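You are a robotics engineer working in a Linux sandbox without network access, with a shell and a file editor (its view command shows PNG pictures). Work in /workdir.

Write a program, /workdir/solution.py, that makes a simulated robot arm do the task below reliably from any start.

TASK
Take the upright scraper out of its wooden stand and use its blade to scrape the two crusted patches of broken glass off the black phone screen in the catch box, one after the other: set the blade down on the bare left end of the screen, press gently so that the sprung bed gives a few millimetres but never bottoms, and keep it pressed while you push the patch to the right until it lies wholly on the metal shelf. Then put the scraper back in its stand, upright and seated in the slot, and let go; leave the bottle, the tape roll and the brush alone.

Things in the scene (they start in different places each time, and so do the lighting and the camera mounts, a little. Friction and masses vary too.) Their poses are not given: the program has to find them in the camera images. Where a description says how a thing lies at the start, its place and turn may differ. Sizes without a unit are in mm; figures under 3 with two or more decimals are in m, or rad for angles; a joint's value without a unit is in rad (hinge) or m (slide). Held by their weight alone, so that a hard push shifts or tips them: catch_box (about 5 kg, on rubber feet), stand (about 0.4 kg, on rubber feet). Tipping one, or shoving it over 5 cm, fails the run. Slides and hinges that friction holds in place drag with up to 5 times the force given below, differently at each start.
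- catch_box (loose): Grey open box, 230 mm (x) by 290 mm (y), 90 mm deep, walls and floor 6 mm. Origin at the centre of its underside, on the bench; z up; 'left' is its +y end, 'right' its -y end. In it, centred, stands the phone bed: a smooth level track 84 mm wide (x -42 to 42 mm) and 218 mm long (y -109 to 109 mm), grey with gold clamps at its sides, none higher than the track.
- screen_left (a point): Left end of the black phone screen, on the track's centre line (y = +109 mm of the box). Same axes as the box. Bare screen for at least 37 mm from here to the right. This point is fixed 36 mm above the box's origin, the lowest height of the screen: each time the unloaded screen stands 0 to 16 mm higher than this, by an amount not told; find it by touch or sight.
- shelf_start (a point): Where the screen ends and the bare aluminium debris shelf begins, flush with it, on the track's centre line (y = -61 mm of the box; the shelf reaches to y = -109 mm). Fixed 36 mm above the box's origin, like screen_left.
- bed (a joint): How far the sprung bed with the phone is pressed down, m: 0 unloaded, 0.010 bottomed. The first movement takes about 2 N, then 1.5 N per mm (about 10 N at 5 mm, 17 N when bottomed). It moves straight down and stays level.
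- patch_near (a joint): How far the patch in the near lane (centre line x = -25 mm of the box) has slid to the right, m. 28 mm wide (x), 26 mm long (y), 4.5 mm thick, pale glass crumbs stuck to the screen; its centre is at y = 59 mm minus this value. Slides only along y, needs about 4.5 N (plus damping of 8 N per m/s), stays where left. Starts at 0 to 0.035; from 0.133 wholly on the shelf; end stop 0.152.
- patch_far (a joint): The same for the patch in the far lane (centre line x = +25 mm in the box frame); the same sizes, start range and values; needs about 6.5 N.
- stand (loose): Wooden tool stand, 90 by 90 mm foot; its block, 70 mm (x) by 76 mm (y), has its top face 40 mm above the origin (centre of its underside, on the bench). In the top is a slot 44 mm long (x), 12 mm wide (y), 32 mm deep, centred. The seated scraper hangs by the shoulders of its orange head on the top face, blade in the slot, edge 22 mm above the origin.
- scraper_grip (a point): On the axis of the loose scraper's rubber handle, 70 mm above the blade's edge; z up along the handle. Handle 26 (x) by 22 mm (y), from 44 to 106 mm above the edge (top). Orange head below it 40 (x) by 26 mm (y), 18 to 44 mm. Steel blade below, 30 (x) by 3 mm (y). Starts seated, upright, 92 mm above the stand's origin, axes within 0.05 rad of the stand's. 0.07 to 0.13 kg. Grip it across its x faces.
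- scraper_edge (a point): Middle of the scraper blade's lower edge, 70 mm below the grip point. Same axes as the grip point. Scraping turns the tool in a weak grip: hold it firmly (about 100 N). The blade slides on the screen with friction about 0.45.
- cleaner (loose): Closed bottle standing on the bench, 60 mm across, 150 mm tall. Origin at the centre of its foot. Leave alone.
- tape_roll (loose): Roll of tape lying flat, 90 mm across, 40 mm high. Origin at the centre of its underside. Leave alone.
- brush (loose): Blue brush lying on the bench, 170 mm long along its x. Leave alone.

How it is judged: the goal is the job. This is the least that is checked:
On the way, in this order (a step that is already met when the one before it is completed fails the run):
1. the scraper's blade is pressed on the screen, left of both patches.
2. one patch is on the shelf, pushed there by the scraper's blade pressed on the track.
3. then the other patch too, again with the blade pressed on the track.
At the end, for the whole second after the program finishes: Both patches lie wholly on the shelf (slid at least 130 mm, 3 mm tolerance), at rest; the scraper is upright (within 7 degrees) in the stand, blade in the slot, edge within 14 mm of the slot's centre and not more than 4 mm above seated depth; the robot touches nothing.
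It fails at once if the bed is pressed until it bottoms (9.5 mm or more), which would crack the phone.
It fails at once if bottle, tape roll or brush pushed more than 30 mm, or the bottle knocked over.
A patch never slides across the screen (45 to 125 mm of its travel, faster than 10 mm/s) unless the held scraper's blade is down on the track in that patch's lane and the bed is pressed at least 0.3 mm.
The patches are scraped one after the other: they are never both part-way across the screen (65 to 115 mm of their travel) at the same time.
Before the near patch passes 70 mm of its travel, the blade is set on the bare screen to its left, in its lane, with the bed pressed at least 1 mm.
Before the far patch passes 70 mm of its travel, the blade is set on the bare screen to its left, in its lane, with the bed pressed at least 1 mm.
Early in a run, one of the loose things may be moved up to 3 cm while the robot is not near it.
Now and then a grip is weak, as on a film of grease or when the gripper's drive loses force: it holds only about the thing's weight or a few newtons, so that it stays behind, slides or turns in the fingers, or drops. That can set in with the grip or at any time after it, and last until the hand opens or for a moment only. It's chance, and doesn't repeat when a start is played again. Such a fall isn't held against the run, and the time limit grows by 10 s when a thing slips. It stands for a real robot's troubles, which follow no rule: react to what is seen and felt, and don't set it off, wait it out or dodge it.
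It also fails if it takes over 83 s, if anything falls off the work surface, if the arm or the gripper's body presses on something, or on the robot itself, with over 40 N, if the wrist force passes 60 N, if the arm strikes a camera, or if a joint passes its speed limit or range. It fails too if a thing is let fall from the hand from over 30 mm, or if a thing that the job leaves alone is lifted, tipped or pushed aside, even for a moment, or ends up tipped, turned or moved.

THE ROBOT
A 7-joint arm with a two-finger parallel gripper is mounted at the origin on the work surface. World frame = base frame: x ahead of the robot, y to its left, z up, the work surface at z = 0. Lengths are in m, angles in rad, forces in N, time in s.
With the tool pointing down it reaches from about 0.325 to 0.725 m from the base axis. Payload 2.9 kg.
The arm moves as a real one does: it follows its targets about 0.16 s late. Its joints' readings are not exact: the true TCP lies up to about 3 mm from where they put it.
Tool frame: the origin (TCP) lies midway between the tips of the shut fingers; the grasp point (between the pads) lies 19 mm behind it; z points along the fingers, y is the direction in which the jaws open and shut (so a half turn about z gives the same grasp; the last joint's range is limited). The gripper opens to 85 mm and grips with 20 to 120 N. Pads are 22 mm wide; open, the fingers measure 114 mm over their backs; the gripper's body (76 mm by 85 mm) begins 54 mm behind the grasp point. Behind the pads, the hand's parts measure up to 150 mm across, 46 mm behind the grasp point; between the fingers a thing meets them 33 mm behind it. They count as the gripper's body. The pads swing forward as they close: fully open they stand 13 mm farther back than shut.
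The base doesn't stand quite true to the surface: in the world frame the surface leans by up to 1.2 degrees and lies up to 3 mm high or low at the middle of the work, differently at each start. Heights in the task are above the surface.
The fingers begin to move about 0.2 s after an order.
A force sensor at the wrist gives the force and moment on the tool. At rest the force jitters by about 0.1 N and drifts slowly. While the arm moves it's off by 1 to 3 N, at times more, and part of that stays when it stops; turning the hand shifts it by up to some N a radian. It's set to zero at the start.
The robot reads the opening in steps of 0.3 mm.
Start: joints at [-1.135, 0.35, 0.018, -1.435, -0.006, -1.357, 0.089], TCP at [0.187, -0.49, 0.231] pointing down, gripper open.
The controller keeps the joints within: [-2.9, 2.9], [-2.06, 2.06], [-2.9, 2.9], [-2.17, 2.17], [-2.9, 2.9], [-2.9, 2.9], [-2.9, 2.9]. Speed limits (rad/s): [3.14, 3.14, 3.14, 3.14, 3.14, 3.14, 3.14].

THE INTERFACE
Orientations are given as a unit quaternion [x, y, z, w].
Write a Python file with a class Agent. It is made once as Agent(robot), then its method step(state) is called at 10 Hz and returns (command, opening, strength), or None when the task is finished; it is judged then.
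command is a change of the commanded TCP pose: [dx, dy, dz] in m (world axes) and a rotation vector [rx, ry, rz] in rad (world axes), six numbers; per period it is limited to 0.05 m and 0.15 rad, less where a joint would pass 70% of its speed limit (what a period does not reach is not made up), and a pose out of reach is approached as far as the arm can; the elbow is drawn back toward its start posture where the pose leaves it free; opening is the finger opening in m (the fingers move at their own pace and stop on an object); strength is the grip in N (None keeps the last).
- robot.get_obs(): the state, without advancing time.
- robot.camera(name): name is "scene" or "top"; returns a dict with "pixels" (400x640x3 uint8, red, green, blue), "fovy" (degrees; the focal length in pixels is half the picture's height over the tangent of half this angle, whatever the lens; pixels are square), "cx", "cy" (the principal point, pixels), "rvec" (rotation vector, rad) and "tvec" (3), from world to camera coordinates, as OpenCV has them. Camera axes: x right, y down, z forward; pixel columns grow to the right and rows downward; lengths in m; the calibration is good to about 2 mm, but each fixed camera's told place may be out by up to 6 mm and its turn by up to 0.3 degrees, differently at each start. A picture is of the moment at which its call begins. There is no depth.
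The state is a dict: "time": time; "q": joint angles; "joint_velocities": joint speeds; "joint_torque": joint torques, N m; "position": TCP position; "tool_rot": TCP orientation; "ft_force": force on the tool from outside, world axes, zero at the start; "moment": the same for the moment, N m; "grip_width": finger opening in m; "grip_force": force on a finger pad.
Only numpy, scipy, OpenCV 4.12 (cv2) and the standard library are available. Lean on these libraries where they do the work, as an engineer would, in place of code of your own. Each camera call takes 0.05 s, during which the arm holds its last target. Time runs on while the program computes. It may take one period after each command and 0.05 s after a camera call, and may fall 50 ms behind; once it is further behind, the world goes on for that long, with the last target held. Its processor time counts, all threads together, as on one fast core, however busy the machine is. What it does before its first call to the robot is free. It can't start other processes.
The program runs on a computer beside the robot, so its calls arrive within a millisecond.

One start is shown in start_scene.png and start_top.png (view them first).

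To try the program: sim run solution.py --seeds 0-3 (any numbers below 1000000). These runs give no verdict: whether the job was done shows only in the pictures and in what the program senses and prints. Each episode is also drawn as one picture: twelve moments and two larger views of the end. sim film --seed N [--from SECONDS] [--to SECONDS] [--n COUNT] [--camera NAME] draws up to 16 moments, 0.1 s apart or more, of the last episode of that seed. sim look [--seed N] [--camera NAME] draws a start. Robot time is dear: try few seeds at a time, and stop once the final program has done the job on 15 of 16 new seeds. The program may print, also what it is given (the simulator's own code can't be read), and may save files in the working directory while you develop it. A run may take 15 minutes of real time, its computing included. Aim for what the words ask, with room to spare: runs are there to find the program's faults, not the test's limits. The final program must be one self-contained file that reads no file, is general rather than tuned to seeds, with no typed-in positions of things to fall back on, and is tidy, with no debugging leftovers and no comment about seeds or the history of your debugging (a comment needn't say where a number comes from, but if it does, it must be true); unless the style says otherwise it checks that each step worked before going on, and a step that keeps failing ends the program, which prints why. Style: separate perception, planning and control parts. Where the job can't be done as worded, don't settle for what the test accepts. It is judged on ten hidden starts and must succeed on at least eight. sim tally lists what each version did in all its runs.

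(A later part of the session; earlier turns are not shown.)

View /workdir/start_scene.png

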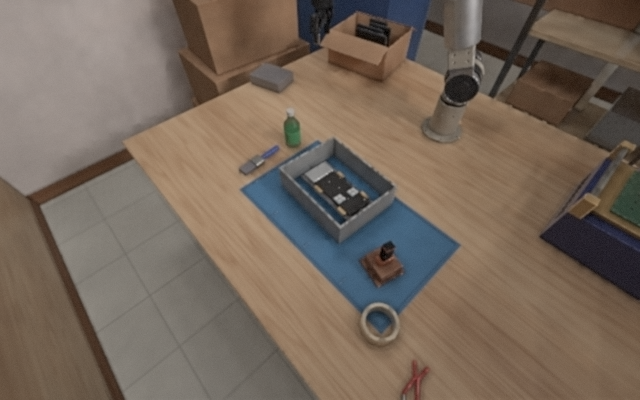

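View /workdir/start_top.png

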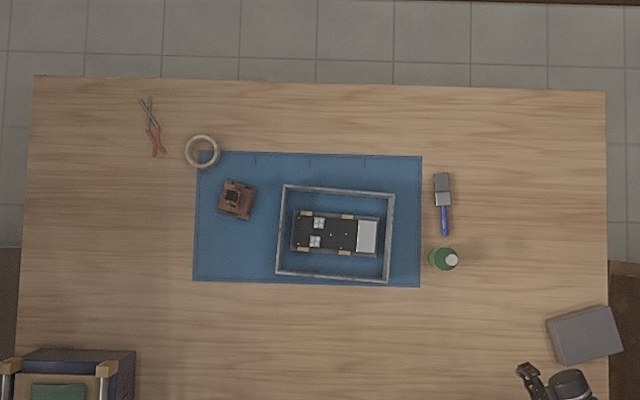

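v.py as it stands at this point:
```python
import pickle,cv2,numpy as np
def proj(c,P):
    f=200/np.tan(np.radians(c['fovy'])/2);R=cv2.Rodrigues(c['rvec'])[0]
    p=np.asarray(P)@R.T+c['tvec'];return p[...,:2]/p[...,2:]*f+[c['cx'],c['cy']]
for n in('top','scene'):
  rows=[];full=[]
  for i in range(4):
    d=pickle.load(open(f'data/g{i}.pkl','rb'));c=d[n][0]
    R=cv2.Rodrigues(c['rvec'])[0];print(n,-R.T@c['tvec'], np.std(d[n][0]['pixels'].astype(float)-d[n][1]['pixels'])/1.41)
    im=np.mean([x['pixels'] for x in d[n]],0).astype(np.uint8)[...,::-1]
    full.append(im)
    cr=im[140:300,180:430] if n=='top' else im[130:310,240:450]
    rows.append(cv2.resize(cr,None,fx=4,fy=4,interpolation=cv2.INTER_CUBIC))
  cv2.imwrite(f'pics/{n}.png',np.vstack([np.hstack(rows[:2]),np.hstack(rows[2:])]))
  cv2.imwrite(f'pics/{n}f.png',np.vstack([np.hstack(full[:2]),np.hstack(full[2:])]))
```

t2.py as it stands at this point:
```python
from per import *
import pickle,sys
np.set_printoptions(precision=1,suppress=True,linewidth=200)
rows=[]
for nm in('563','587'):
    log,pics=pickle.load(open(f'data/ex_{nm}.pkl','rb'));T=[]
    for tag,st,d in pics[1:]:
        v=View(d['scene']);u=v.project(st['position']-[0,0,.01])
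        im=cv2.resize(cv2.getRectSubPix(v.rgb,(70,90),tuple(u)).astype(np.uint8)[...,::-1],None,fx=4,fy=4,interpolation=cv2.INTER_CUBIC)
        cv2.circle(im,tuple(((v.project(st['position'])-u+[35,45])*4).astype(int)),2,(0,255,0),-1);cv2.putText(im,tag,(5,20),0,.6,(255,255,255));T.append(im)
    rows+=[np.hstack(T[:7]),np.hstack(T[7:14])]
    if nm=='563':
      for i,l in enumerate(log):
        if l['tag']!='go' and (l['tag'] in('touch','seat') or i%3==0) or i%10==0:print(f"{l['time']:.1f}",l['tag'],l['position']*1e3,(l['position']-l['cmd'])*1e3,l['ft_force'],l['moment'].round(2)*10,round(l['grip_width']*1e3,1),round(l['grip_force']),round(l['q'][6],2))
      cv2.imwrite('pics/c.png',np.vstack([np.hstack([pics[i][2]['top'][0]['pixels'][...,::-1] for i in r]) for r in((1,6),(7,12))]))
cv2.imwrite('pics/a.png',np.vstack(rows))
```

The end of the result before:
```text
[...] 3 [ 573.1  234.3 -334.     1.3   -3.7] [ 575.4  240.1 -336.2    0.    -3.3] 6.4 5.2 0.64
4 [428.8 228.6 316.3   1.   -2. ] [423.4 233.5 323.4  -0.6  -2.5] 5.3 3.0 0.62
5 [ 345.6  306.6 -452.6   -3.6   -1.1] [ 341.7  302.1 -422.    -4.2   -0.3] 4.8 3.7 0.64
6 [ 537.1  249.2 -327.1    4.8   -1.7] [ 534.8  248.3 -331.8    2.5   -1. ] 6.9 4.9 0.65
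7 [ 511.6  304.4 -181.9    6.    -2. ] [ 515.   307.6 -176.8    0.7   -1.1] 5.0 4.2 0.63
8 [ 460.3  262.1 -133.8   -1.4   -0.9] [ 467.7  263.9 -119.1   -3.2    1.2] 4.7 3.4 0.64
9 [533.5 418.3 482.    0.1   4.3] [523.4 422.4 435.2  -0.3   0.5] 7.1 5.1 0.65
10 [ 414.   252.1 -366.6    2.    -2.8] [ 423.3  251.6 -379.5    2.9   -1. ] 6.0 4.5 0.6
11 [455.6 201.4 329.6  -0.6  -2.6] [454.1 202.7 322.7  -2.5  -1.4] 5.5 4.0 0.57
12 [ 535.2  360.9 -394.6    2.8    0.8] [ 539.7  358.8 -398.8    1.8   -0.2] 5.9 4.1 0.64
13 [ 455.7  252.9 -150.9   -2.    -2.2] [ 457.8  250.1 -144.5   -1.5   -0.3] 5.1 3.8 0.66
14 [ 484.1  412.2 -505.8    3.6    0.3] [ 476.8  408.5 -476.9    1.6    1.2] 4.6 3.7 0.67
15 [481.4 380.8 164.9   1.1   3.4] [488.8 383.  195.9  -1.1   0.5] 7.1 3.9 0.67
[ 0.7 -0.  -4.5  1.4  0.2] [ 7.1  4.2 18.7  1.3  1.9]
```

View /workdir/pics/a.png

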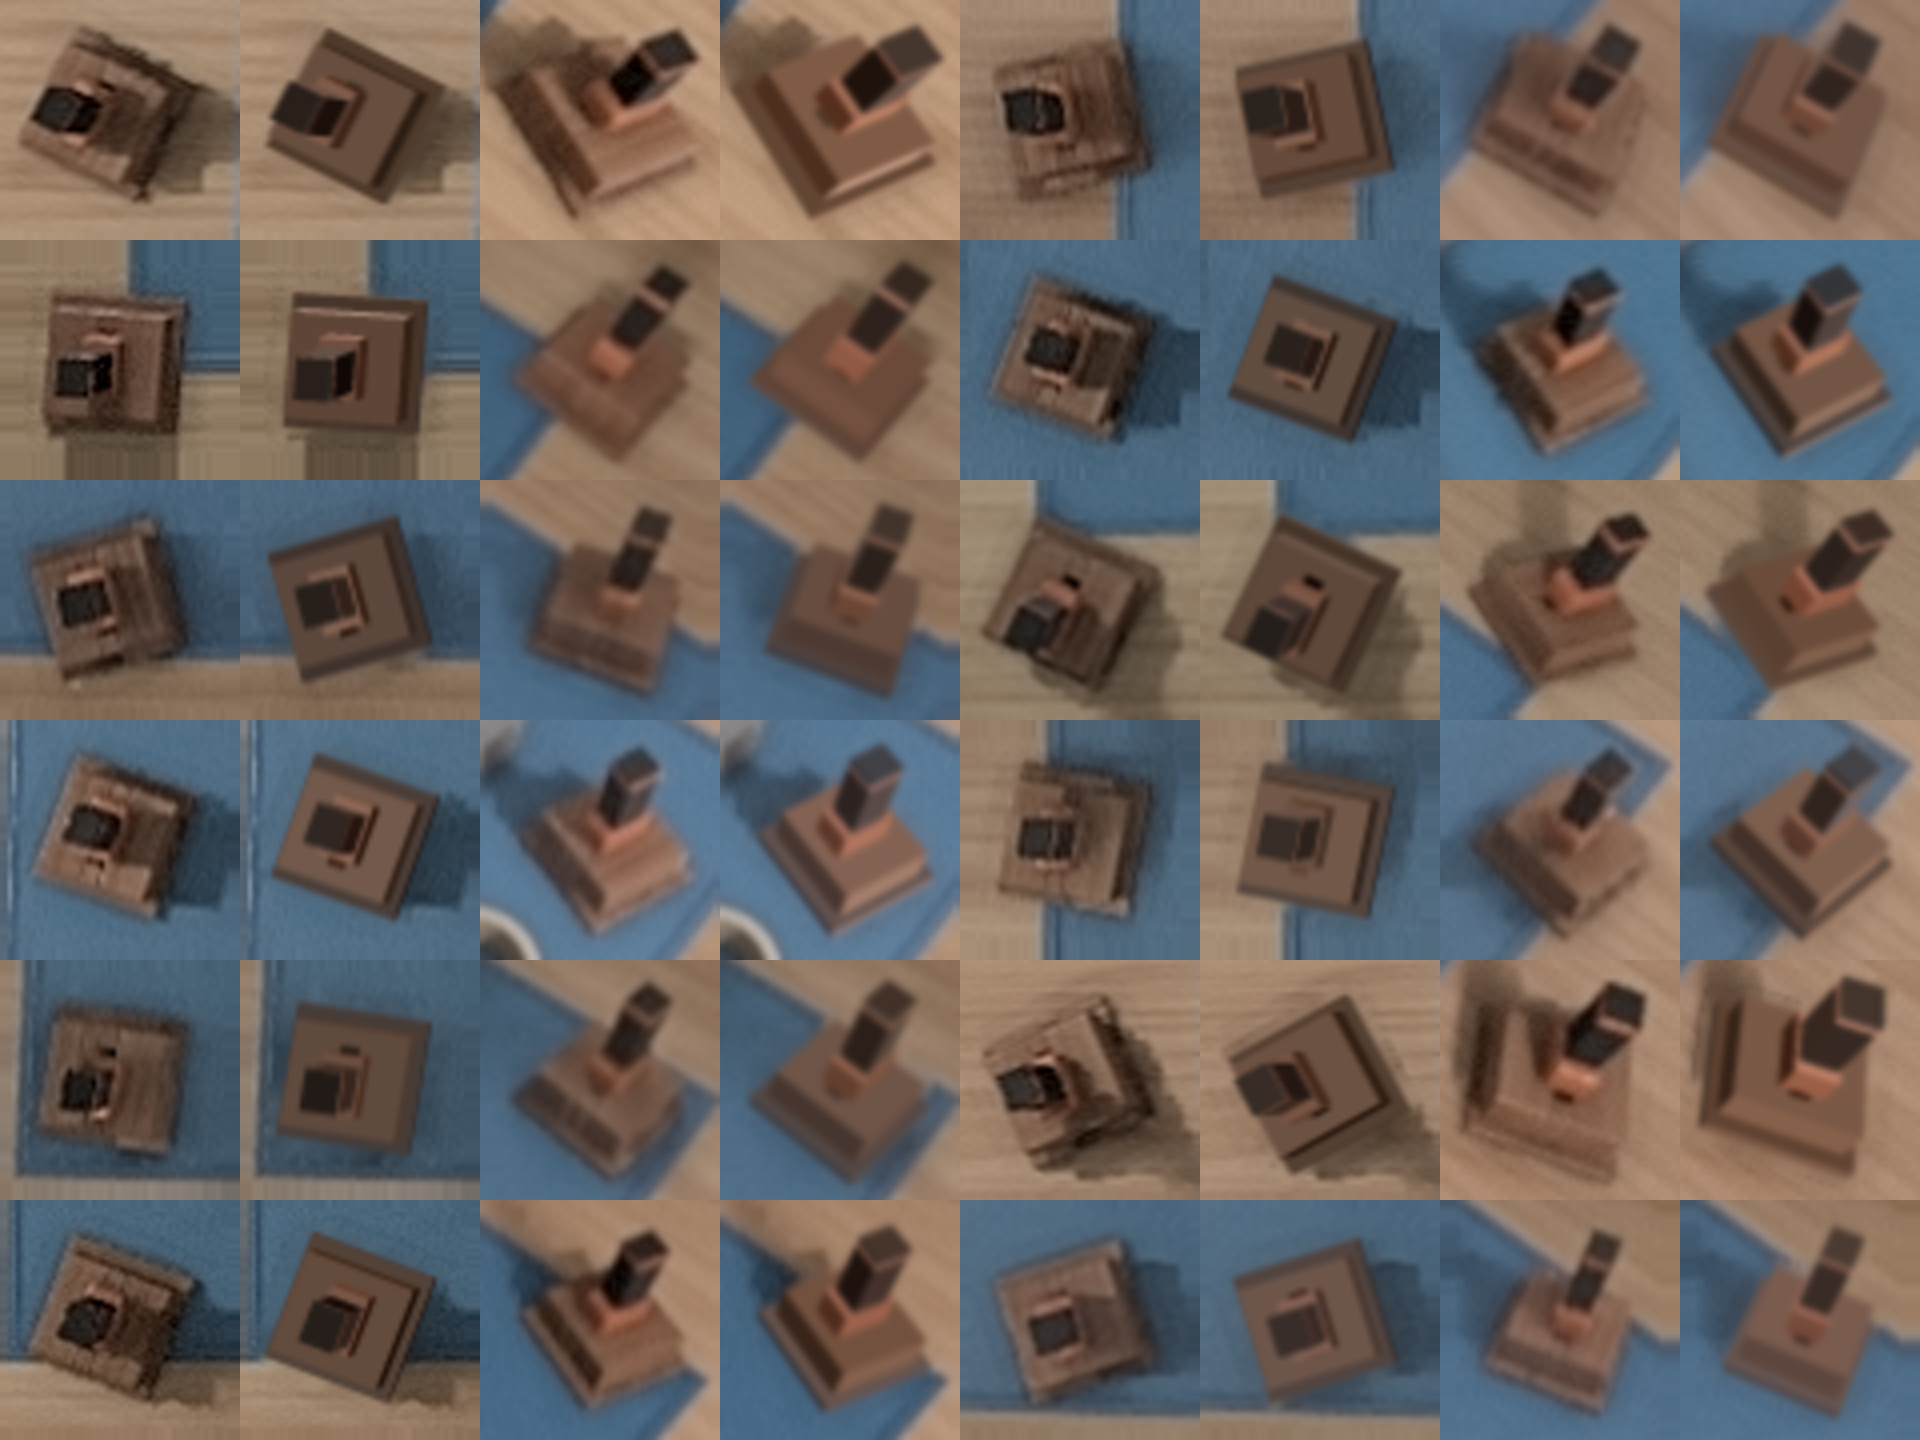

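```bash
cd /workdir; cat > solution.py <<'E'
"""Scrape two patches of glass off a phone screen and put the scraper back in its stand.

Perception  fits simple models of the things to the pictures of the two fixed cameras.
Control     turns poses and forces into the 10 Hz commands (generators, one yield per period).
Planning    orders the steps, checks each of them and repeats those that failed.

The hand frame has its origin at the TCP, x along the jaws' travel and z toward the wrist, so an
upright scraper held across its x faces has the hand's axes.
"""
import itertools
from collections import deque, namedtuple

import cv2
import numpy as np
from scipy.spatial.transform import Rotation

cv2.setNumThreads(1)

MM = 1e-3
PERIOD = 0.1
UP = np.array([0.0, 0.0, 1.0])

# Scraper and stand
HANDLE_TOP = 106 * MM        # above the edge
SEATED_EDGE = 22 * MM        # above the stand's origin
STAND_TOP = 40 * MM
PAD_CENTRE = 19 * MM         # behind the TCP
HOLD_HEIGHT = 76 * MM        # pads' centre above the edge; keeps the handle's top off the palm

# Box and track, in the box frame
LANES = {"near": -25 * MM, "far": 25 * MM}
SCREEN_LOW, SCREEN_HIGH = 36 * MM, 52 * MM
SCREEN_MID = (SCREEN_LOW + SCREEN_HIGH) / 2
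PATCH_REAR = 72 * MM         # y of a patch's left side at zero travel
SHELF_START = -61 * MM
BLADE_HALF = 1.5 * MM


class Failure(Exception):
    """A step cannot be completed; the message says why."""


class Pose:
    """A rigid transform."""

    def __init__(self, position=(0, 0, 0), rotation=None):
        self.p = np.array(position, float)
        self.r = Rotation.identity() if rotation is None else rotation

    @staticmethod
    def level(x, y, z, yaw):
        return Pose((x, y, z), Rotation.from_rotvec(yaw * UP))

    @property
    def yaw(self):
        x_axis = self.r.apply([1, 0, 0])
        return np.arctan2(x_axis[1], x_axis[0])

    def __mul__(self, other):
        return Pose(self.apply(other.p), self.r * other.r)

    def inv(self):
        return Pose(-self.r.inv().apply(self.p), self.r.inv())

    def apply(self, points):
        return np.asarray(points) @ self.r.as_matrix().T + self.p

    def at(self, x=0.0, y=0.0, z=0.0):
        """This pose, displaced along its own axes."""
        return Pose(self.apply([x, y, z]), self.r)

    def moved(self, change):
        """This pose after a shift and a turn (six numbers, world axes)."""
        return Pose(self.p + change[:3], Rotation.from_rotvec(change[3:]) * self.r)

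    def change_to(self, other):
        return np.r_[other.p - self.p, (other.r * self.r.inv()).as_rotvec()]


class Grip(namedtuple("Grip", "side rise tilt")):
    """How the scraper sits between the pads: shift along y and z, turn about the jaws' axis."""

    def pose(self):
        """The scraper's edge in the hand frame."""
        pivot = Pose((0, self.side, PAD_CENTRE + self.rise), Rotation.from_rotvec([self.tilt, 0, 0]))
        return pivot.at(z=-HOLD_HEIGHT)


# ======================================================================================
# Perception
# ======================================================================================

class View:
    """One picture with its camera model; `shift` corrects the camera's told place."""

    def __init__(self, shot, shift):
        self.shot = shot
        self.rgb = shot["pixels"].astype(np.float32)
        self.focal = self.rgb.shape[0] / 2 / np.tan(np.radians(shot["fovy"]) / 2)
        self.centre = np.array([shot["cx"], shot["cy"]])
        self.axes = cv2.Rodrigues(np.asarray(shot["rvec"], float))[0]
        self.eye = shift - self.axes.T @ np.ravel(shot["tvec"])

    def project(self, points):
        local = (points - self.eye) @ self.axes.T
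        return local[..., :2] / local[..., 2:] * self.focal + self.centre

    def along_ray(self, point, z):
        """The point at height z that is seen at the same pixel as `point`."""
        ray = point - self.eye
        return self.eye + ray * (z - self.eye[2]) / ray[2]

    def plan(self, frame, xs, ys):
        """The picture resampled on a grid in the xy plane of `frame`."""
        x, y = np.meshgrid(xs, ys, indexing="ij")
        pixels = self.project(frame.apply(np.dstack([x, y, 0 * x])))
        return cv2.remap(self.rgb, pixels.astype(np.float32), None, cv2.INTER_LINEAR)


# ---- Models made of coloured blocks, listed in the order they are painted

WOOD, ORANGE, BLACK, SLOT = (115, 78, 60), (175, 108, 78), (48, 44, 43), (30, 20, 16)
FACES = np.array([[0, 1, 3, 2], [4, 6, 7, 5], [0, 4, 5, 1], [2, 3, 7, 6], [0, 2, 6, 4], [1, 5, 7, 3]])


def block(size_x, size_y, bottom, top, colour, x=0):
    """Corners and rough colour of a block given in mm, trimmed by what painting adds to it."""
    half_x, half_y = size_x / 2 - 0.5, size_y / 2 - 0.5
    corners = itertools.product((x - half_x, x + half_x), (-half_y, half_y), (bottom, top))
    return np.array(list(corners)) * MM, colour


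def placed(blocks, pose):
    return [(pose.apply(corners), colour) for corners, colour in blocks]


STAND = [block(90, 90, 0, 10, WOOD), block(70, 76, 10, 40, WOOD), block(44, 12, 39.8, 40, SLOT)]
HEAD = [block(40, 26, 18, 44, ORANGE)]
HANDLE = [block(26, 22, 44, 97, BLACK), block(26, 22, 97, 101, ORANGE), block(26, 22, 101, 106, BLACK)]
SHUT_FINGERS = [block(15, 22, 0, 38, BLACK)]
HOLDING_PADS = [block(8, 22, 0, 38, BLACK, x=x) for x in (-16, 16)]


class Window:
    """The part of a picture around a block model, in which that model can be painted."""

    OVERSAMPLE = 4

    def __init__(self, view, blocks, margin):
        pixels = view.project(np.vstack([corners for corners, _ in blocks]))
        self.view = view
        self.corner = np.floor(pixels.min(0)).astype(int) - margin
        self.size = np.ceil(pixels.max(0)).astype(int) + margin - self.corner
        self.rgb = cv2.getRectSubPix(view.rgb, tuple(self.size), tuple(self.corner + (self.size - 1) / 2))

    def labels(self, blocks):
        """Oversampled image of face numbers: 0 is the backdrop, then six per block."""
        image = np.zeros(self.size[::-1] * self.OVERSAMPLE, np.uint8)
        for index, (corners, _) in enumerate(blocks):
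            pixels = (self.view.project(corners) - self.corner + 0.5) * self.OVERSAMPLE - 0.5
            pixels = np.round(pixels * 16).astype(np.int32)
            middles = corners[FACES].mean(1)
            facing = ((middles - corners.mean(0)) * (self.view.eye - middles)).sum(1) > 0
            for face in np.flatnonzero(facing):
                cv2.fillConvexPoly(image, pixels[FACES[face]], int(1 + 6 * index + face), shift=4)
        return image

    def shrink(self, image, blur):
        small = cv2.resize(image.astype(np.float32, copy=False), tuple(self.size), interpolation=cv2.INTER_AREA)
        return cv2.GaussianBlur(small, (0, 0), blur)

    def paint(self, blocks, colours, blur):
        """Colour (weighted by coverage) and coverage of the model, as the camera would see it."""
        table = np.c_[colours, np.arange(len(colours)) > 0].astype(np.float32)
        image = self.shrink(np.take(table, self.labels(blocks), axis=0), blur)
        return image[..., :3], image[..., 3:]


LENS_BLUR = 0.75  # pixels


def rough_colours(blocks):
    return np.array([(0, 0, 0)] + [colour for _, colour in blocks for _ in FACES], np.float32)


def likeness(view, blocks, reach=1):
    """Best correlation of the model with the picture within `reach` pixels, and its pixel shift."""
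    window = Window(view, blocks, reach + 2)
    colour, cover = (part[reach:-reach, reach:-reach]
                     for part in window.paint(blocks, rough_colours(blocks), LENS_BLUR))
    scores = cv2.matchTemplate(window.rgb, colour / np.maximum(cover, 0.1), cv2.TM_CCOEFF_NORMED,
                               mask=(cover > 0.6).astype(np.uint8))
    _, best, _, where = cv2.minMaxLoc(np.nan_to_num(scores, posinf=0, neginf=0))
    return best, np.array(where) - reach


def fit_blocks(view, model, start, steps, spread=np.inf):
    """Refine the parameters of `model` (parameters -> blocks) until its painting matches the view.

    Face colours and the backdrop are estimated along the way, from blurred to sharp. `steps` are
    parameter changes of a fraction of a pixel; `spread` is how far they are expected from `start`.
    """
    start, steps = np.array(start, float), np.array(steps, float)
    values = start.copy()
    window = Window(view, model(values), 8)
    rough = rough_colours(model(values))
    stiffness = (10 * steps / spread) ** 2 + 1e-6
    for softening in (1.5, 1.0, 0.5, 0.1, 0.1, 0.1):
        blur = np.hypot(softening, LENS_BLUR)
        labels = window.labels(model(values))
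        rim = cv2.getStructuringElement(cv2.MORPH_ELLIPSE, (7, 7) if softening > 0.7 else (5, 5))
        region = cv2.dilate((window.shrink(labels > 0, 0.1) > 0.1).astype(np.uint8), rim)
        backdrop = cv2.inpaint(window.rgb.astype(np.uint8), region, 2, cv2.INPAINT_NS)
        inside = region > 0
        backdrop, seen = (cv2.GaussianBlur(image.astype(np.float32), (0, 0), softening)[inside]
                          for image in (backdrop, window.rgb))

        faces = np.flatnonzero(np.bincount(labels.ravel()))[1:]
        shares = np.stack([window.shrink(labels == face, blur)[inside] for face in faces], 1)
        own = seen - (1 - shares.sum(1, keepdims=True)) * backdrop
        ridge = 1 + 10 * softening
        colours = rough.copy()
        colours[faces] = np.linalg.solve(shares.T @ shares + ridge * np.eye(len(faces)),
                                         shares.T @ own + ridge * rough[faces])

        def mismatch(trial):
            colour, cover = window.paint(model(trial), colours, blur)
            error = colour[inside] + (1 - cover[inside]) * backdrop - seen
            return error - 0.7 * error.mean(1, keepdims=True)  # shadows change mostly brightness

        slopes = np.stack([(mismatch(values + d) - mismatch(values - d)).ravel() / 2
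                           for d in np.diag(steps)], 1)
        for _ in range(2):
            error = mismatch(values)
            weighted = slopes.T * np.repeat(1 / (1 + (error ** 2).sum(1) / 64), 3)
            update = np.linalg.solve(weighted @ slopes + np.diag(stiffness),
                                     weighted @ error.ravel() + stiffness * (values - start) / steps)
            values -= np.clip(update, -3, 3) * steps
    return values


# ---- Coarse search over the bench, in the top view

GRID = 4 * MM
BENCH_X, BENCH_Y = np.arange(0.20, 0.86, GRID), np.arange(-0.48, 0.62, GRID)


def search_bench(features, template, half_size, method):
    """Place and yaw at which `template(x, y)`, given in mm, best matches a plan of the bench."""
    gx, gy = np.meshgrid(*(np.arange(-n, n + 1) * GRID / MM for n in half_size), indexing="ij")
    candidates = []
    for yaw in np.arange(-0.75, 0.76, 0.1):
        cos, sin = np.cos(yaw), np.sin(yaw)
        pattern = template(gx * cos + gy * sin, gy * cos - gx * sin).astype(np.float32)
        _, score, _, (column, row) = cv2.minMaxLoc(cv2.matchTemplate(features, pattern, method))
        candidates.append((score, BENCH_X[row + half_size[0]], BENCH_Y[column + half_size[1]], yaw))
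    return np.array(max(candidates)[1:])


def bench_plan(top, height):
    return np.log(top.plan(Pose(height * UP), BENCH_X, BENCH_Y) + 15)


def spot_stand(top):
    """Rough pose of the stand, a square of wood that is redder than the bench."""
    red, green, blue = cv2.split(bench_plan(top, 30 * MM))
    redness = red - green - 0.6 * np.maximum(green - blue, 0)
    redness = np.clip(np.maximum(redness, 0) - max(np.percentile(redness, 85), 0), 0, 0.08)
    x, y, yaw = search_bench(redness, lambda x, y: (abs(x) < 45) & (abs(y) < 45), (18, 18), cv2.TM_CCOEFF)
    return Pose.level(x, y, 0, yaw)


def spot_box(top):
    """Rough x, y and yaw of the box, from its dark screen and bright shelf on a blue ground."""
    red, green, blue = cv2.split(bench_plan(top, SCREEN_MID))

    def template(x, y):
        bed = (abs(x) < 52) & (abs(y) < 114)
        shelf = (abs(x) < 42) & (y < -61) & (y > -109)
        return np.dstack([1.1 * shelf - 0.3 * bed, 0.9 * ~bed])

    features = np.dstack([green, 3 * np.clip(blue - red, 0, 0.3)])
    return search_bench(features, template, (22, 30), cv2.TM_CCOEFF_NORMED)


# ---- The box and the patches

def outline(size_x, size_y, z, x=0, y=0):
    """Points on a level rectangle given in mm, each with the direction of its side."""
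    corners = np.array([(x + i * size_x / 2, y + j * size_y / 2, z)
                        for i, j in ((-1, -1), (1, -1), (1, 1), (-1, 1))]) * MM
    rows = []
    for begin, end in zip(corners, np.roll(corners, -1, 0)):
        length = np.linalg.norm(end - begin)
        count = int(length / (8 * MM))
        rows += [(begin + (end - begin) * (i + 0.5) / count, (end - begin) / length) for i in range(count)]
    return rows


BOX_POINTS, BOX_TANGENTS = np.array(
    outline(230, 290, 90) + outline(218, 278, 90) + outline(84, 48, 44, y=-85)
    + [row for x in (-48, 48) for y in (79, -30) for row in outline(12, 32, 44, x, y)]).transpose(1, 0, 2)


def find_box(top):
    """Pose of the box: its rim, shelf and clamps are laid on the edges in the top view."""
    image = cv2.GaussianBlur(np.log(top.rgb + 25), (0, 0), 0.6)
    gradients = [cv2.Sobel(image, -1, *order, scale=1 / 8) for order in ((1, 0), (0, 1))]
    best, span = spot_box(top), np.array([10 * MM, 10 * MM, 0.06])
    lattice = np.array(list(itertools.product(np.linspace(-1, 1, 5), repeat=3)))
    for _ in range(5):
        trials = best + lattice * span
        turns = Rotation.from_euler("z", trials[:, 2]).as_matrix().transpose(0, 2, 1)
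        points = BOX_POINTS @ turns + (trials * [1, 1, 0])[:, None]
        pixels = top.project(points)
        tangents = top.project(points + BOX_TANGENTS @ turns * MM) - pixels
        tu, tv = np.split(tangents / np.linalg.norm(tangents, axis=-1, keepdims=True), 2, -1)
        gu, gv = (cv2.remap(g, pixels.astype(np.float32), None, cv2.INTER_CUBIC) for g in gradients)
        across, along = (np.sqrt(np.linalg.norm(g, axis=-1) + 0.02) for g in (gu * tv - gv * tu, gu * tu + gv * tv))
        scores = (across - along).mean(1)
        best, span = trials[scores.argmax()], span / 2
    if scores.max() < 0.15:
        raise Failure("the catch box is not to be seen")
    return Pose.level(best[0], best[1], 0, best[2])


def patch_travel(top, box, lane):
    """How far a lane's patch has slid, judged by where the dark screen ends.

    A patch that is wholly on the shelf reads as the travel at which it just is.
    """
    ys = np.arange(PATCH_REAR + 8 * MM, SHELF_START - 20 * MM, -MM / 2)
    strip = top.plan(box.at(z=SCREEN_MID), lane + np.arange(-9, 10) * MM, ys).mean(2)
    profile = np.median(strip, axis=0)
    dark = np.median(profile[ys > SHELF_START])
    pale = np.flatnonzero(profile > 1.5 * dark + 8)
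    if not len(pale):
        raise Failure("neither patch nor shelf is to be seen in a lane")
    ahead = profile[max(pale[0] - 6, 0):pale[0] + 16]
    rear = max(pale[0] - 6, 0) + np.argmax(ahead > (dark + np.median(ahead[-10:])) / 2)
    return PATCH_REAR - ys[rear]


# ---- The stand, the scraper and the hand

def find_stand(view, guess, loaded):
    """Poses of the stand, within about 4 cm of `guess`, and of the scraper's edge if `loaded`."""
    def poses(values):
        stand = Pose.level(values[0], values[1], guess.p[2], values[2])
        return stand, stand.at(*values[3:5], z=SEATED_EDGE)

    def model(values):
        stand, scraper = poses(values)
        return placed(STAND, stand) + (placed(HEAD + HANDLE, scraper) if loaded else [])

    count = 5 if loaded else 3
    start = np.array([guess.p[0], guess.p[1], guess.yaw, 0, 0])[:count]
    _, shift = likeness(view, model(start), reach=16)
    middle = guess.apply(STAND_TOP * UP)
    pixels_per_metre = (view.project(middle + np.eye(3)[:2] * MM) - view.project(middle)).T / MM
    start[:2] += np.linalg.solve(pixels_per_metre, shift)
    values = fit_blocks(view, model, start, [MM, MM, 0.03, MM, MM][:count])
    return (*poses(values), likeness(view, model(values))[0])


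def camera_error(view, hand):
    """Shift of the camera, across its line of sight, that puts the shut fingertips at the TCP."""
    sight = hand.p - view.eye
    across = np.linalg.svd(sight[None])[2][1:]
    offset = fit_blocks(view, lambda v: placed(SHUT_FINGERS, Pose(hand.p + v @ across, hand.r)),
                        [0, 0], [MM, MM], spread=10 * MM)
    return -offset @ across


def find_grip(view, hand, expected):
    """How the scraper sits in the hand, and how well that agrees with the picture."""
    far_pad, near_pad = sorted(placed(HOLDING_PADS, hand), key=lambda pad: -np.linalg.norm(pad[0].mean(0) - view.eye))

    def model(values):
        scraper = hand * Grip(*values).pose()
        return placed(HEAD, scraper) + [far_pad] + placed(HANDLE, scraper) + [near_pad]

    trials = [(expected.side, expected.rise + rise, tilt)
              for rise in (-24 * MM, -16 * MM, -8 * MM, 0) for tilt in np.arange(-0.9, 0.91, 0.15)]
    start = max(trials, key=lambda values: likeness(view, model(values))[0])
    values = fit_blocks(view, model, start, [MM, MM, 0.03], spread=np.array([0.5 * MM, 10 * MM, 0.3]))
    return Grip(*values), likeness(view, model(values))[0]


class Cameras:
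    """The two fixed cameras and the corrections found for their places."""

    def __init__(self, robot):
        self.robot = robot
        self.shift = {"scene": np.zeros(3), "top": np.zeros(3)}

    def look(self, name):
        return View(self.robot.camera(name), self.shift[name])


# ======================================================================================
# Control
# ======================================================================================

HAND_TO_TOOL = Rotation.from_matrix([[0, 1, 0], [1, 0, 0], [0, 0, -1]])
GRIP_FORCE = 120.0
OPEN_WIDTH = 60 * MM
PRESS_FORCE = 7.5            # N; the bed gives about 3.7 mm
PRESS_GAIN = 0.2 * MM        # per N and period
SCRAPE_SPEED = 0.035
MAX_PUSH = 48.0              # N


class Arm:
    """Follows hand poses. The motion methods are generators that yield once per period."""

    def __init__(self, state):
        self.sense(state)
        self.goal = self.sent = self.hand
        self.trim = np.zeros(6)   # the standing difference between commanded and measured pose
        self.lean = np.zeros(6)   # extra command that makes up for the arm's give under load
        self.opening, self.strength = state["grip_width"], 40.0
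        self.force_zero = np.zeros(3)

    def sense(self, state):
        self.state = state
        self.hand = Pose(state["position"], Rotation.from_quat(state["tool_rot"]) * HAND_TO_TOOL)

    def command(self):
        target = self.goal.moved(self.trim + self.lean)
        change, self.sent = self.sent.change_to(target), target
        return change, self.opening, self.strength

    @property
    def force(self):
        return self.state["ft_force"] - self.force_zero

    @property
    def holding(self):
        return 18 * MM < self.state["grip_width"] < 32 * MM

    def wait(self, seconds):
        for _ in range(round(seconds / PERIOD)):
            yield

    def move(self, *waypoints, speed=0.3):
        """Go smoothly through the waypoints, rounding the corners between them."""
        origin = self.goal
        legs, begin = [], 0.0
        for before, after in zip((origin,) + waypoints, waypoints):
            change = before.change_to(after)
            distance, angle = np.linalg.norm(change[:3]), np.linalg.norm(change[3:])
            duration = max(0.3, 1.5 * distance / speed, np.sqrt(6 * distance / 1.2), 1.5 * angle / 1.35)
            if legs:
                begin -= 0.25 * min(duration, legs[-1][1])
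            legs.append((begin, duration, change))
            begin += duration
        for tick in range(1, int(np.ceil(begin / PERIOD)) + 1):
            self.goal = origin
            for start, duration, change in legs:
                part = np.clip((tick * PERIOD - start) / duration, 0, 1)
                self.goal = self.goal.moved(change * part * part * (3 - 2 * part))
            yield

    def settle(self):
        """Come to rest in free space, trim the remaining pose error and zero the force."""
        yield from self.wait(0.3)
        forces = deque(maxlen=3)
        for tick in range(10):
            error = self.hand.change_to(self.goal)
            forces.append(self.state["ft_force"])
            if tick >= 2 and np.linalg.norm(error[:3]) < 1.2 * MM:
                break
            if tick >= 1:
                self.trim += 0.25 * error
            yield
        self.force_zero = np.mean(forces, axis=0)

    def descend(self, depth, speed, threshold):
        """Go down by at most `depth`; stop and return True when something pushes back."""
        floor = self.goal.p[2] - depth
        overtime = 0
        while overtime < 4:
            if self.force[2] > threshold:
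                self.goal = self.goal.moved(np.r_[0, 0, self.hand.p[2] - self.goal.p[2], 0, 0, 0])
                return True
            step = min(speed * PERIOD, self.goal.p[2] - floor)
            overtime += step < 1e-6
            self.goal = Pose(self.goal.p - step * UP, self.goal.r)
            yield
        return False

    def fingers(self, opening, strength):
        """Order an opening and wait until the fingers have stopped."""
        self.opening, self.strength = opening, strength
        yield from self.wait(0.4)
        for _ in range(12):
            before = self.state["grip_width"]
            yield
            if abs(self.state["grip_width"] - before) < 0.5 * MM:
                break

    def keep_pressing(self, force):
        """One period of the vertical force control."""
        rise = np.clip(PRESS_GAIN * (self.force[2] - force), -0.7 * MM, 2 * MM)
        self.goal = Pose(self.goal.p + rise * UP, self.goal.r)

    def scrape(self, direction, length):
        """Press the blade on and push it `length` along `direction`; then take the load off.

        Returns None after a full stroke, otherwise what interrupted it.
        """
        for _ in range(8):
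            self.keep_pressing(PRESS_FORCE - 1.5)
            yield
        origin = self.goal.p
        recent = deque([self.goal] * 2, maxlen=2)   # the arm is about two periods behind
        levels = deque(maxlen=8)
        trouble, planned, light = "the stroke stalled", 0.0, 0
        for _ in range(int(length / SCRAPE_SPEED / PERIOD) + 40):
            done = (self.hand.p - origin) @ direction
            levels.append(self.hand.p[2] + self.force[2] / 1500)   # height of the unloaded bed
            light = light + 1 if self.force[2] < 3 else 0
            if done > length - 1.5 * MM:
                trouble = None
                break
            if not self.holding or light >= 2 or max(levels) - levels[-1] > 3 * MM:
                trouble = "the blade lost its pressure"
                break
            if np.linalg.norm(self.force[:2]) > MAX_PUSH:
                trouble = "the patch does not yield"
                break
            error = self.hand.change_to(recent[0]) * [1, 1, 0, 1, 1, 1]
            self.lean += 0.2 * error
            step = min(SCRAPE_SPEED * PERIOD, length - planned) if error[:3] @ direction < 4 * MM else 0
            planned += step
            self.goal = Pose(self.goal.p + step * direction, self.goal.r)
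            self.keep_pressing(PRESS_FORCE)
            recent.append(self.goal)
            yield
        yield from self.unload(direction, press=trouble != "the blade lost its pressure")
        return trouble

    def unload(self, direction, press):
        """Let the bent arm relax and draw the blade back from the patch."""
        target = self.hand.p - 4 * MM * direction
        ticks = 5 + int(np.linalg.norm(self.lean[:3]) / (6 * MM))
        back, relax = (target - self.goal.p) * [1, 1, 0] / ticks, self.lean / ticks
        for tick in range(ticks + 2):
            if tick < ticks:
                self.goal = Pose(self.goal.p + back, self.goal.r)
                self.lean = self.lean - relax
            if press:
                self.keep_pressing(PRESS_FORCE - 1.5)
            yield


# ======================================================================================
# Planning
# ======================================================================================

ATTEMPTS = 4
CARRY_HEIGHT = 125 * MM      # of the blade's edge; clears the box's walls
HEIGHT_DOUBT = 10 * MM       # bench's lean and height and the TCP's error together
STROKE_START = 91 * MM       # y of the blade, in the middle of the bare end of the screen
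GOAL_TRAVEL = 144 * MM       # between wholly on the shelf and the end stop
SHELVED = 131 * MM           # least travel, as seen, that counts as on the shelf
GOOD_LIKENESS = 0.6


class Job:
    """The steps of the task. Each is a generator that drives the arm."""

    def __init__(self, cameras, arm):
        self.cameras, self.arm = cameras, arm
        self.stand = self.box = self.grip = None
        self.screen_contact = None   # height at which the blade's edge met the screen

    def run(self):
        yield from self.survey()
        yield from self.pick_up()
        yield from self.clear_screen()
        yield from self.put_back()

    def hand_for(self, edge):
        """The hand pose that puts the held scraper's edge at `edge`."""
        return edge * self.grip.pose().inv()

    def survey(self):
        """Find the things, then tie both cameras to the arm by sight of its tips and by touch."""
        arm, cameras = self.arm, self.cameras
        top, scene = cameras.look("top"), cameras.look("scene")
        self.stand, scraper_in_top, score = find_stand(top, spot_stand(top), loaded=True)
        if score < GOOD_LIKENESS:
            raise Failure("the scraper and its stand are not to be seen")
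        self.box = find_box(top)
        _, scraper_in_scene, _ = find_stand(scene, self.stand, loaded=True)

        sight = scene.eye - self.stand.p
        side_on = np.arctan2(sight[1], sight[0]) - np.pi / 2
        x, y, _ = self.stand.p
        arm.opening = 0.0
        yield from arm.move(Pose.level(x, y, arm.goal.p[2], side_on), Pose.level(x, y, 0.165, side_on), speed=0.45)
        yield from arm.settle()
        cameras.shift["scene"] = camera_error(cameras.look("scene"), arm.hand)
        yield from self.feel_handle()

        height = self.stand.p[2] + SEATED_EDGE + HOLD_HEIGHT
        true = cameras.shift["scene"] + scene.along_ray(scraper_in_scene.at(z=HOLD_HEIGHT).p,
                                                        height - cameras.shift["scene"][2])
        cameras.shift["top"] = true - top.along_ray(scraper_in_top.at(z=HOLD_HEIGHT).p, height)

    def see_seated_scraper(self):
        stand, scraper, score = find_stand(self.cameras.look("scene"), self.stand, loaded=True)
        if score < GOOD_LIKENESS:
            return None
        self.stand = stand
        return scraper

    def feel_handle(self):
        """Touch the handle's top with the shut fingers to learn how high the stand is."""
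        arm = self.arm
        scraper = self.see_seated_scraper()
        if scraper is None:
            raise Failure("the scraper is no longer to be seen in its stand")
        yield from arm.move(scraper.at(z=HANDLE_TOP + HEIGHT_DOUBT + 3 * MM))
        yield from arm.settle()
        if not (yield from arm.descend(2 * HEIGHT_DOUBT + 6 * MM, 0.012, 2.0)):
            raise Failure("the fingertips did not find the scraper's handle")
        self.stand.p[2] = arm.hand.p[2] - HANDLE_TOP - SEATED_EDGE
        yield from arm.move(arm.goal.at(z=35 * MM))
        yield from arm.wait(0.2)

    def pick_up(self):
        """From above the stand, grip the seated scraper and lift it out."""
        arm = self.arm
        for _ in range(ATTEMPTS):
            scraper = self.see_seated_scraper()
            if scraper is None:
                raise Failure("the scraper is not in its stand")
            self.grip = Grip(0.0, 0.0, 0.0)
            arm.opening = OPEN_WIDTH
            yield from arm.move(scraper.at(z=HANDLE_TOP + 10 * MM))
            yield from arm.settle()
            yield from arm.move(self.hand_for(scraper.at(z=8 * MM)), speed=0.1)
            blocked = yield from arm.descend(8 * MM, 0.03, 5.0)
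            if not blocked:
                yield from arm.fingers(0.0, GRIP_FORCE)
                yield from arm.move(self.hand_for(scraper.at(z=25 * MM)), speed=0.08)
                yield from arm.move(self.above_stand(), speed=0.2)
                yield from arm.settle()
                if self.check_grip():
                    return
            print("the scraper stayed behind; gripping again")
            yield from arm.fingers(OPEN_WIDTH, 40.0)
            yield from arm.move(scraper.at(z=HANDLE_TOP + 45 * MM))
            yield from arm.settle()
        raise Failure("the scraper could not be lifted out of its stand")

    def above_stand(self):
        return self.hand_for(self.stand.at(z=CARRY_HEIGHT))

    def check_grip(self):
        """Measure how the scraper sits in the hand; False if it is not there."""
        if not self.arm.holding:
            return False
        grip, score = find_grip(self.cameras.look("scene"), self.arm.hand, self.grip)
        if score > GOOD_LIKENESS:
            self.grip = grip
        return True

    def clear_screen(self):
        """Scrape until both patches are seen on the shelf, gripping anew after a slip."""
        arm = self.arm
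        strokes = dict.fromkeys(LANES, 0)
        trouble = None
        for _ in range(2 * ATTEMPTS + 2):
            yield from arm.move(self.hand_for(self.box.at(y=0.18, z=CARRY_HEIGHT)))
            yield from arm.settle()
            if not self.check_grip():
                raise Failure("the scraper has fallen out of the hand")
            top = self.cameras.look("top")
            self.box = find_box(top)
            left = [name for name, lane in LANES.items() if patch_travel(top, self.box, lane) < SHELVED]
            if not left:
                return
            if strokes[left[0]] == ATTEMPTS:
                raise Failure(f"the {left[0]} patch does not get onto the shelf")
            if trouble or abs(self.grip.tilt) > 0.12 or self.grip.rise < -8 * MM:
                print(f"{trouble or 'the scraper has slipped'}; gripping again")
                yield from self.put_back()
                yield from self.pick_up()
                trouble = None
                continue
            strokes[left[0]] += 1
            trouble = yield from self.stroke(LANES[left[0]])
        raise Failure("the scraper keeps slipping")

    def stroke(self, lane):
        """Set the blade on the left end of a lane, push its patch onto the shelf and lift off."""
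        arm = self.arm
        start = self.box.at(lane, STROKE_START)
        approach = SCREEN_HIGH + HEIGHT_DOUBT if self.screen_contact is None else self.screen_contact + 8 * MM
        yield from arm.move(self.hand_for(start.at(z=CARRY_HEIGHT)), self.hand_for(start.at(z=approach)), speed=0.2)
        yield from arm.settle()
        if (yield from arm.descend(approach - SCREEN_LOW + HEIGHT_DOUBT + 3 * MM, 0.014, 2.0)):
            self.screen_contact = (arm.hand * self.grip.pose()).p[2]
            end = PATCH_REAR - GOAL_TRAVEL + BLADE_HALF
            trouble = yield from arm.scrape(self.box.r.apply([0, -1, 0]), STROKE_START - end)
        else:
            trouble = "the blade did not meet the screen"
        height = self.hand_for(start.at(z=CARRY_HEIGHT)).p[2]
        yield from arm.move(Pose((*arm.goal.p[:2], height), arm.goal.r), speed=0.2)
        return trouble

    def put_back(self):
        """Seat the scraper in the slot, let go and draw back."""
        arm = self.arm
        yield from arm.move(self.above_stand())
        yield from arm.settle()
        if not self.check_grip():
            raise Failure("the scraper has fallen out of the hand")
        stand, _, score = find_stand(self.cameras.look("scene"), self.stand, loaded=False)
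        if score > GOOD_LIKENESS / 2:
            self.stand = stand
        for x, y in np.array([(0, 0), (0, 5), (0, -5), (6, 0), (-6, 0), (0, 10), (0, -10)]) * MM:
            entry = self.stand.at(x, y, STAND_TOP + 6 * MM)
            yield from arm.move(self.hand_for(entry), speed=0.2)
            yield from arm.settle()
            touched = yield from arm.descend(STAND_TOP - SEATED_EDGE + 14 * MM, 0.016, 3.0)
            edge = (arm.hand * self.grip.pose()).p[2] - self.stand.p[2]
            if touched and edge < (STAND_TOP + SEATED_EDGE) / 2:
                break
            yield from arm.move(self.hand_for(entry), speed=0.1)
        else:
            raise Failure("the blade does not go into the slot")
        yield from arm.fingers(OPEN_WIDTH, 40.0)
        yield from arm.move(arm.goal.at(z=55 * MM), self.stand.at(z=SEATED_EDGE + HANDLE_TOP + 45 * MM), speed=0.2)
        yield from arm.wait(0.3)
        if self.see_seated_scraper() is None:
            raise Failure("the scraper is not upright in its stand after letting go")


class Agent:
    def __init__(self, robot):
        self.cameras = Cameras(robot)
        self.arm = self.steps = None

    def step(self, state):
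        if self.arm is None:
            self.arm = Arm(state)
            self.steps = Job(self.cameras, self.arm).run()
        self.arm.sense(state)
        try:
            next(self.steps)
        except StopIteration:
            print("done: both patches are on the shelf and the scraper is back in its stand")
            return None
        except Failure as reason:
            print(f"giving up: {reason}")
            return None
        return self.arm.command()
E
cat > harness.txt <<'E'

# ---------------- development harness
import pickle as _pk, os as _os
np.set_printoptions(precision=1,suppress=True,linewidth=200)
_LOG=[];_CALLS=[];_T=[0]
def _fmt(x):
    if isinstance(x,Pose): return f"{x.p*1e3} yaw {np.degrees(x.yaw):.1f}"
    if isinstance(x,Grip): return f"Grip({x.side*1e3:.1f},{x.rise*1e3:.1f},{np.degrees(x.tilt):.1f}deg)"
    if isinstance(x,tuple): return ' '.join(map(_fmt,x))
    if isinstance(x,np.ndarray): return str(x*1e3)
    if isinstance(x,float): return f"{x:.4f}"
    return str(x)
def _plain(x):
    if isinstance(x,View): return ('View',x.shot,x.eye)
    if isinstance(x,Pose): return ('Pose',x.p.copy(),x.r.as_quat())
    if isinstance(x,Grip): return ('Grip',*x)
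    return x
_TXT=[]
def _say(s): _TXT.append(f"{_T[0]:5.1f} {s}")
def _wrap(n):
    f=globals()[n]
    def g(*a,**k):
        _CALLS.append((n,_T[0],[_plain(x) for x in a],k));r=f(*a,**k);_say(f"{n} {_fmt(r)}");return r
    globals()[n]=g
for _n in ('find_stand','find_box','patch_travel','camera_error','find_grip','find_fallen'):
    if _n in globals(): _wrap(_n)
_TAG=['']
def _wrapg(c,n):
    f=getattr(c,n)
    def g(s,*a,**k):
        old=_TAG[0];_TAG[0]=n;i=len(_LOG);r=yield from f(s,*a,**k);_TAG[0]=old
        if n=='scrape':
            F=np.array([l['F'] for l in _LOG[i:]]);_say(f"scrape -> {r} maxFz {F[:,2].max():.1f} minFz {F[8:,2].min():.1f} maxFxy {np.hypot(F[:,0],F[:,1]).max():.1f} t {len(F)/10}")
        if n=='descend': _say(f"descend -> {r} hand {s.hand.p*1e3} F {s.force}")
        return r
    setattr(c,n,g)
for _n in('scrape','descend','unload','fingers','settle'): _wrapg(Arm,_n)
_A=Agent
class Agent(_A):
    def step(s,st):
        _T[0]=st['time']
        if s.arm is None: s.name='%d_%d'%(abs(st['position'][0])*1e5%1000,abs(st['position'][1])*1e5%1000)
        else: _LOG.append(dict(st,F=st['ft_force']-s.arm.force_zero,goal=s.arm.goal.p.copy(),gq=s.arm.goal.r.as_quat(),lean=s.arm.lean.copy(),trim=s.arm.trim.copy(),tag=_TAG[0]))
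        try: r=super().step(st)
        except Exception:
            import traceback;print(traceback.format_exc());r=None
        if r is not None and 'inject' in globals(): r=inject(s,st,r)
        if r is None or st['time']>92:
            _CALLS.append(('end',_T[0],[_plain(s.cameras.look(n)) for n in('top','scene')],{}))
            _pk.dump((_LOG,_CALLS,_TXT),open(f'/workdir/data/r_{s.name}.pkl','wb'));print('name',s.name,'shifts',{k:v*1e3 for k,v in s.cameras.shift.items()})
            print('\n'.join(t for t in _TXT if VERBOSE or any(w in t for w in('scrape','find_grip','fallen'))))
            return None
        return r
E
cat > mk.sh <<'E'
#!/bin/sh
(cat solution.py; echo "VERBOSE=${V:-1}"; cat harness.txt; [ -n "$1" ] && cat $1) > dev.py
E
chmod +x mk.sh; cat > t4.py <<'E'
from solution import *
import pickle,time
np.set_printoptions(precision=1,suppress=True,linewidth=200)
z=np.zeros(3)
for i in range(0,16):
    d=pickle.load(open(f'data/g{i}.pkl','rb'));top,sc=[View(d[n][0],z) for n in('top','scene')]
    t=time.process_time();a=find_stand(top,spot_stand(top),True);b=find_stand(sc,a[0],True);B=find_box(top)
    print(i,a[1].p*1e3,round(a[2],2),(b[1].p-a[1].p)*1e3,round(b[2],2),round(a[0].yaw-b[0].yaw,3),B.p*1e3,round(B.yaw,3),[round(patch_travel(top,B,l)*1e3) for l in LANES.values()],round(time.process_time()-t,2))
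for nm in('563','587'):
    log,pics=pickle.load(open(f'data/ex_{nm}.pkl','rb'))
    for tag,st,d in pics:
        top,sc=[View(d[n][0],z) for n in('top','scene')];hand=Arm(st).hand
        if tag=='start':S=find_stand(top,spot_stand(top),True)[0]
        if tag in('lifted','over','back'):
            g,s=find_grip(sc,hand,Grip(0,0,0));print(tag,np.array(g)*[1e3,1e3,57.3],s)
        if tag in('lifted','back','done','shut'):
            for l in(0,1):
                r=find_stand(sc,S,l);print('  ',tag,l,r[0].p*1e3,round(r[0].yaw,2),round(r[2],2))
            B=find_box(top);print('  box',B.p*1e3,[round(patch_travel(top,B,l)*1e3,1) for l in LANES.values()])
E
python3 t4.py
```

```text
0 [569.7 421.7  22. ] 0.37 [64.6 -9.8  0. ] 0.49 -0.009 [530.8 -81.9   0. ] -0.229 [24, 16] 0.88
1 [600.9 362.   22. ] 0.49 [-16.7  -4.9  -0. ] 0.58 -0.007 [569.9   5.3   0. ] -0.274 [1, 25] 0.82
2 [395.2 346.9  22. ] 0.43 [  7.6 -10.1   0. ] 0.83 -0.013 [585.3  95.1   0. ] 0.252 [28, 11] 0.8
3 [573.2 230.8  22. ] 0.35 [1.5 6.7 0. ] 0.46 0.008 [486.4 -40.    0. ] 0.046 [22, 26] 0.83
4 [430.1 227.4  22. ] 0.46 [-6.3  3.9  0. ] 0.56 0.013 [612.6 -95.4   0. ] -0.152 [16, 18] 0.79
5 [342.1 307.8  22. ] 0.47 [-3.8 -4.1  0. ] 0.71 -0.023 [506.4 -72.3   0. ] -0.126 [35, 32] 0.82
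6 [541.1 246.9  22. ] 0.35 [-4.1 -0.3  0. ] 0.48 0.009 [581.3 -20.6   0. ] -0.239 [29, 35] 0.77
7 [516.8 301.8  22. ] 0.32 [-1.2  4.6  0. ] 0.38 -0.001 [550.5 -76.    0. ] -0.069 [36, 30] 0.86
8 [458.5 262.4  22. ] 0.55 [5.9 2.4 0. ] 0.5 -0.001 [518.4 -22.1   0. ] 0.157 [8, 30] 0.78
9 [536.5 405.4  22. ] 0.38 [-13.4  18.    0. ] 0.48 0.007 [ 484.9 -173.9    0. ] 0.152 [30, 36] 0.85
10 [415.7 249.7  22. ] 0.41 [10.4  0.5  0. ] 0.49 0.014 [ 513.9 -148.9    0. ] -0.261 [12, 6] 0.86
11 [455.4 198.9  22. ] 0.42 [-3.1  2.1 -0. ] 0.54 0.007 [ 527.7 -124.     0. ] -0.201 [27, 30] 0.81
12 [538.4 360.7  22. ] 0.36 [ 3.5 -2.4  0. ] 0.73 0.01 [458.8  52.9   0. ] -0.184 [10, 16] 0.82
13 [452.7 235.7  22. ] 0.36 [ 3.7 14.   0. ] 0.68 0.002 [513.3 -98.4   0. ] -0.254 [35, 2] 0.86
14 [489.2 412.5  22. ] 0.4 [-9.7 -3.9  0. ] 0.61 -0.025 [ 599.4 -130.5    0. ] -0.133 [16, 30] 0.84
15 [485.3 367.2  22. ] 0.36 [ 2.8 16.7  0. ] 0.53 -0.069 [654.5 -19.1   0. ] 0.205 [27, 15] 0.79
   shut 0 [561.3 356.    0. ] 0.19 0.5
   shut 1 [586.  358.3   0. ] 0.21 0.59
  box [572.6 -12.    0. ] [np.float64(1.0), np.float64(25.5)]
lifted [-1.5  2.9  5. ] 0.7083345651626587
   lifted 0 [584.9 357.3   0. ] 0.23 0.52
   lifted 1 [658.4 368.8   0. ] 0.11 0.42
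  box [572.6 -12.    0. ] [np.float64(1.0), np.float64(25.5)]
over [ 0.9 10.7  1.5] 0.7289004325866699
over [ 0.8 10.3  1.5] 0.7373182773590088
back [-1.4  1.8  5.3] 0.7433428168296814
   back 0 [585.  357.3   0. ] 0.22 0.51
   back 1 [658.4 368.7   0. ] 0.12 0.42
  box [572.6 -12.    0. ] [np.float64(121.5), np.float64(115.5)]
   done 0 [556.7 354.9   0. ] 0.18 0.49
   done 1 [584.9 357.8   0. ] 0.21 0.56
  box [572.6 -12.    0. ] [np.float64(121.5), np.float64(115.5)]
   shut 0 [368.2 339.3   0. ] -0.02 0.6
   shut 1 [401.2 338.8   0. ] -0.07 0.82
  box [608.   85.3   0. ] [np.float64(28.0), np.float64(11.5)]
lifted [-1.9 -5.7 -2.9] 0.9263381361961365
   lifted 0 [401.7 338.6   0. ] -0.08 0.71
   lifted 1 [320. 344.   0.] -0.15 0.76
  box [608.   85.3   0. ] [np.float64(28.0), np.float64(11.5)]
over [ 0.5 -4.6 -5.3] 0.8874839544296265
over [ 0.9 -6.4 -6.3] 0.8619204759597778
back [-2.2 -6.  -2.8] 0.9192440509796143
   back 0 [401.7 338.5   0. ] -0.08 0.71
   back 1 [320.8 342.1   0. ] -0.09 0.73
  box [608.   84.9   0. ] [np.float64(111.5), np.float64(109.0)]
   done 0 [366.4 340.2   0. ] -0.03 0.6
   done 1 [400.8 338.9   0. ] -0.07 0.8
  box [608.   84.9   0. ] [np.float64(111.5), np.float64(109.0)]
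```

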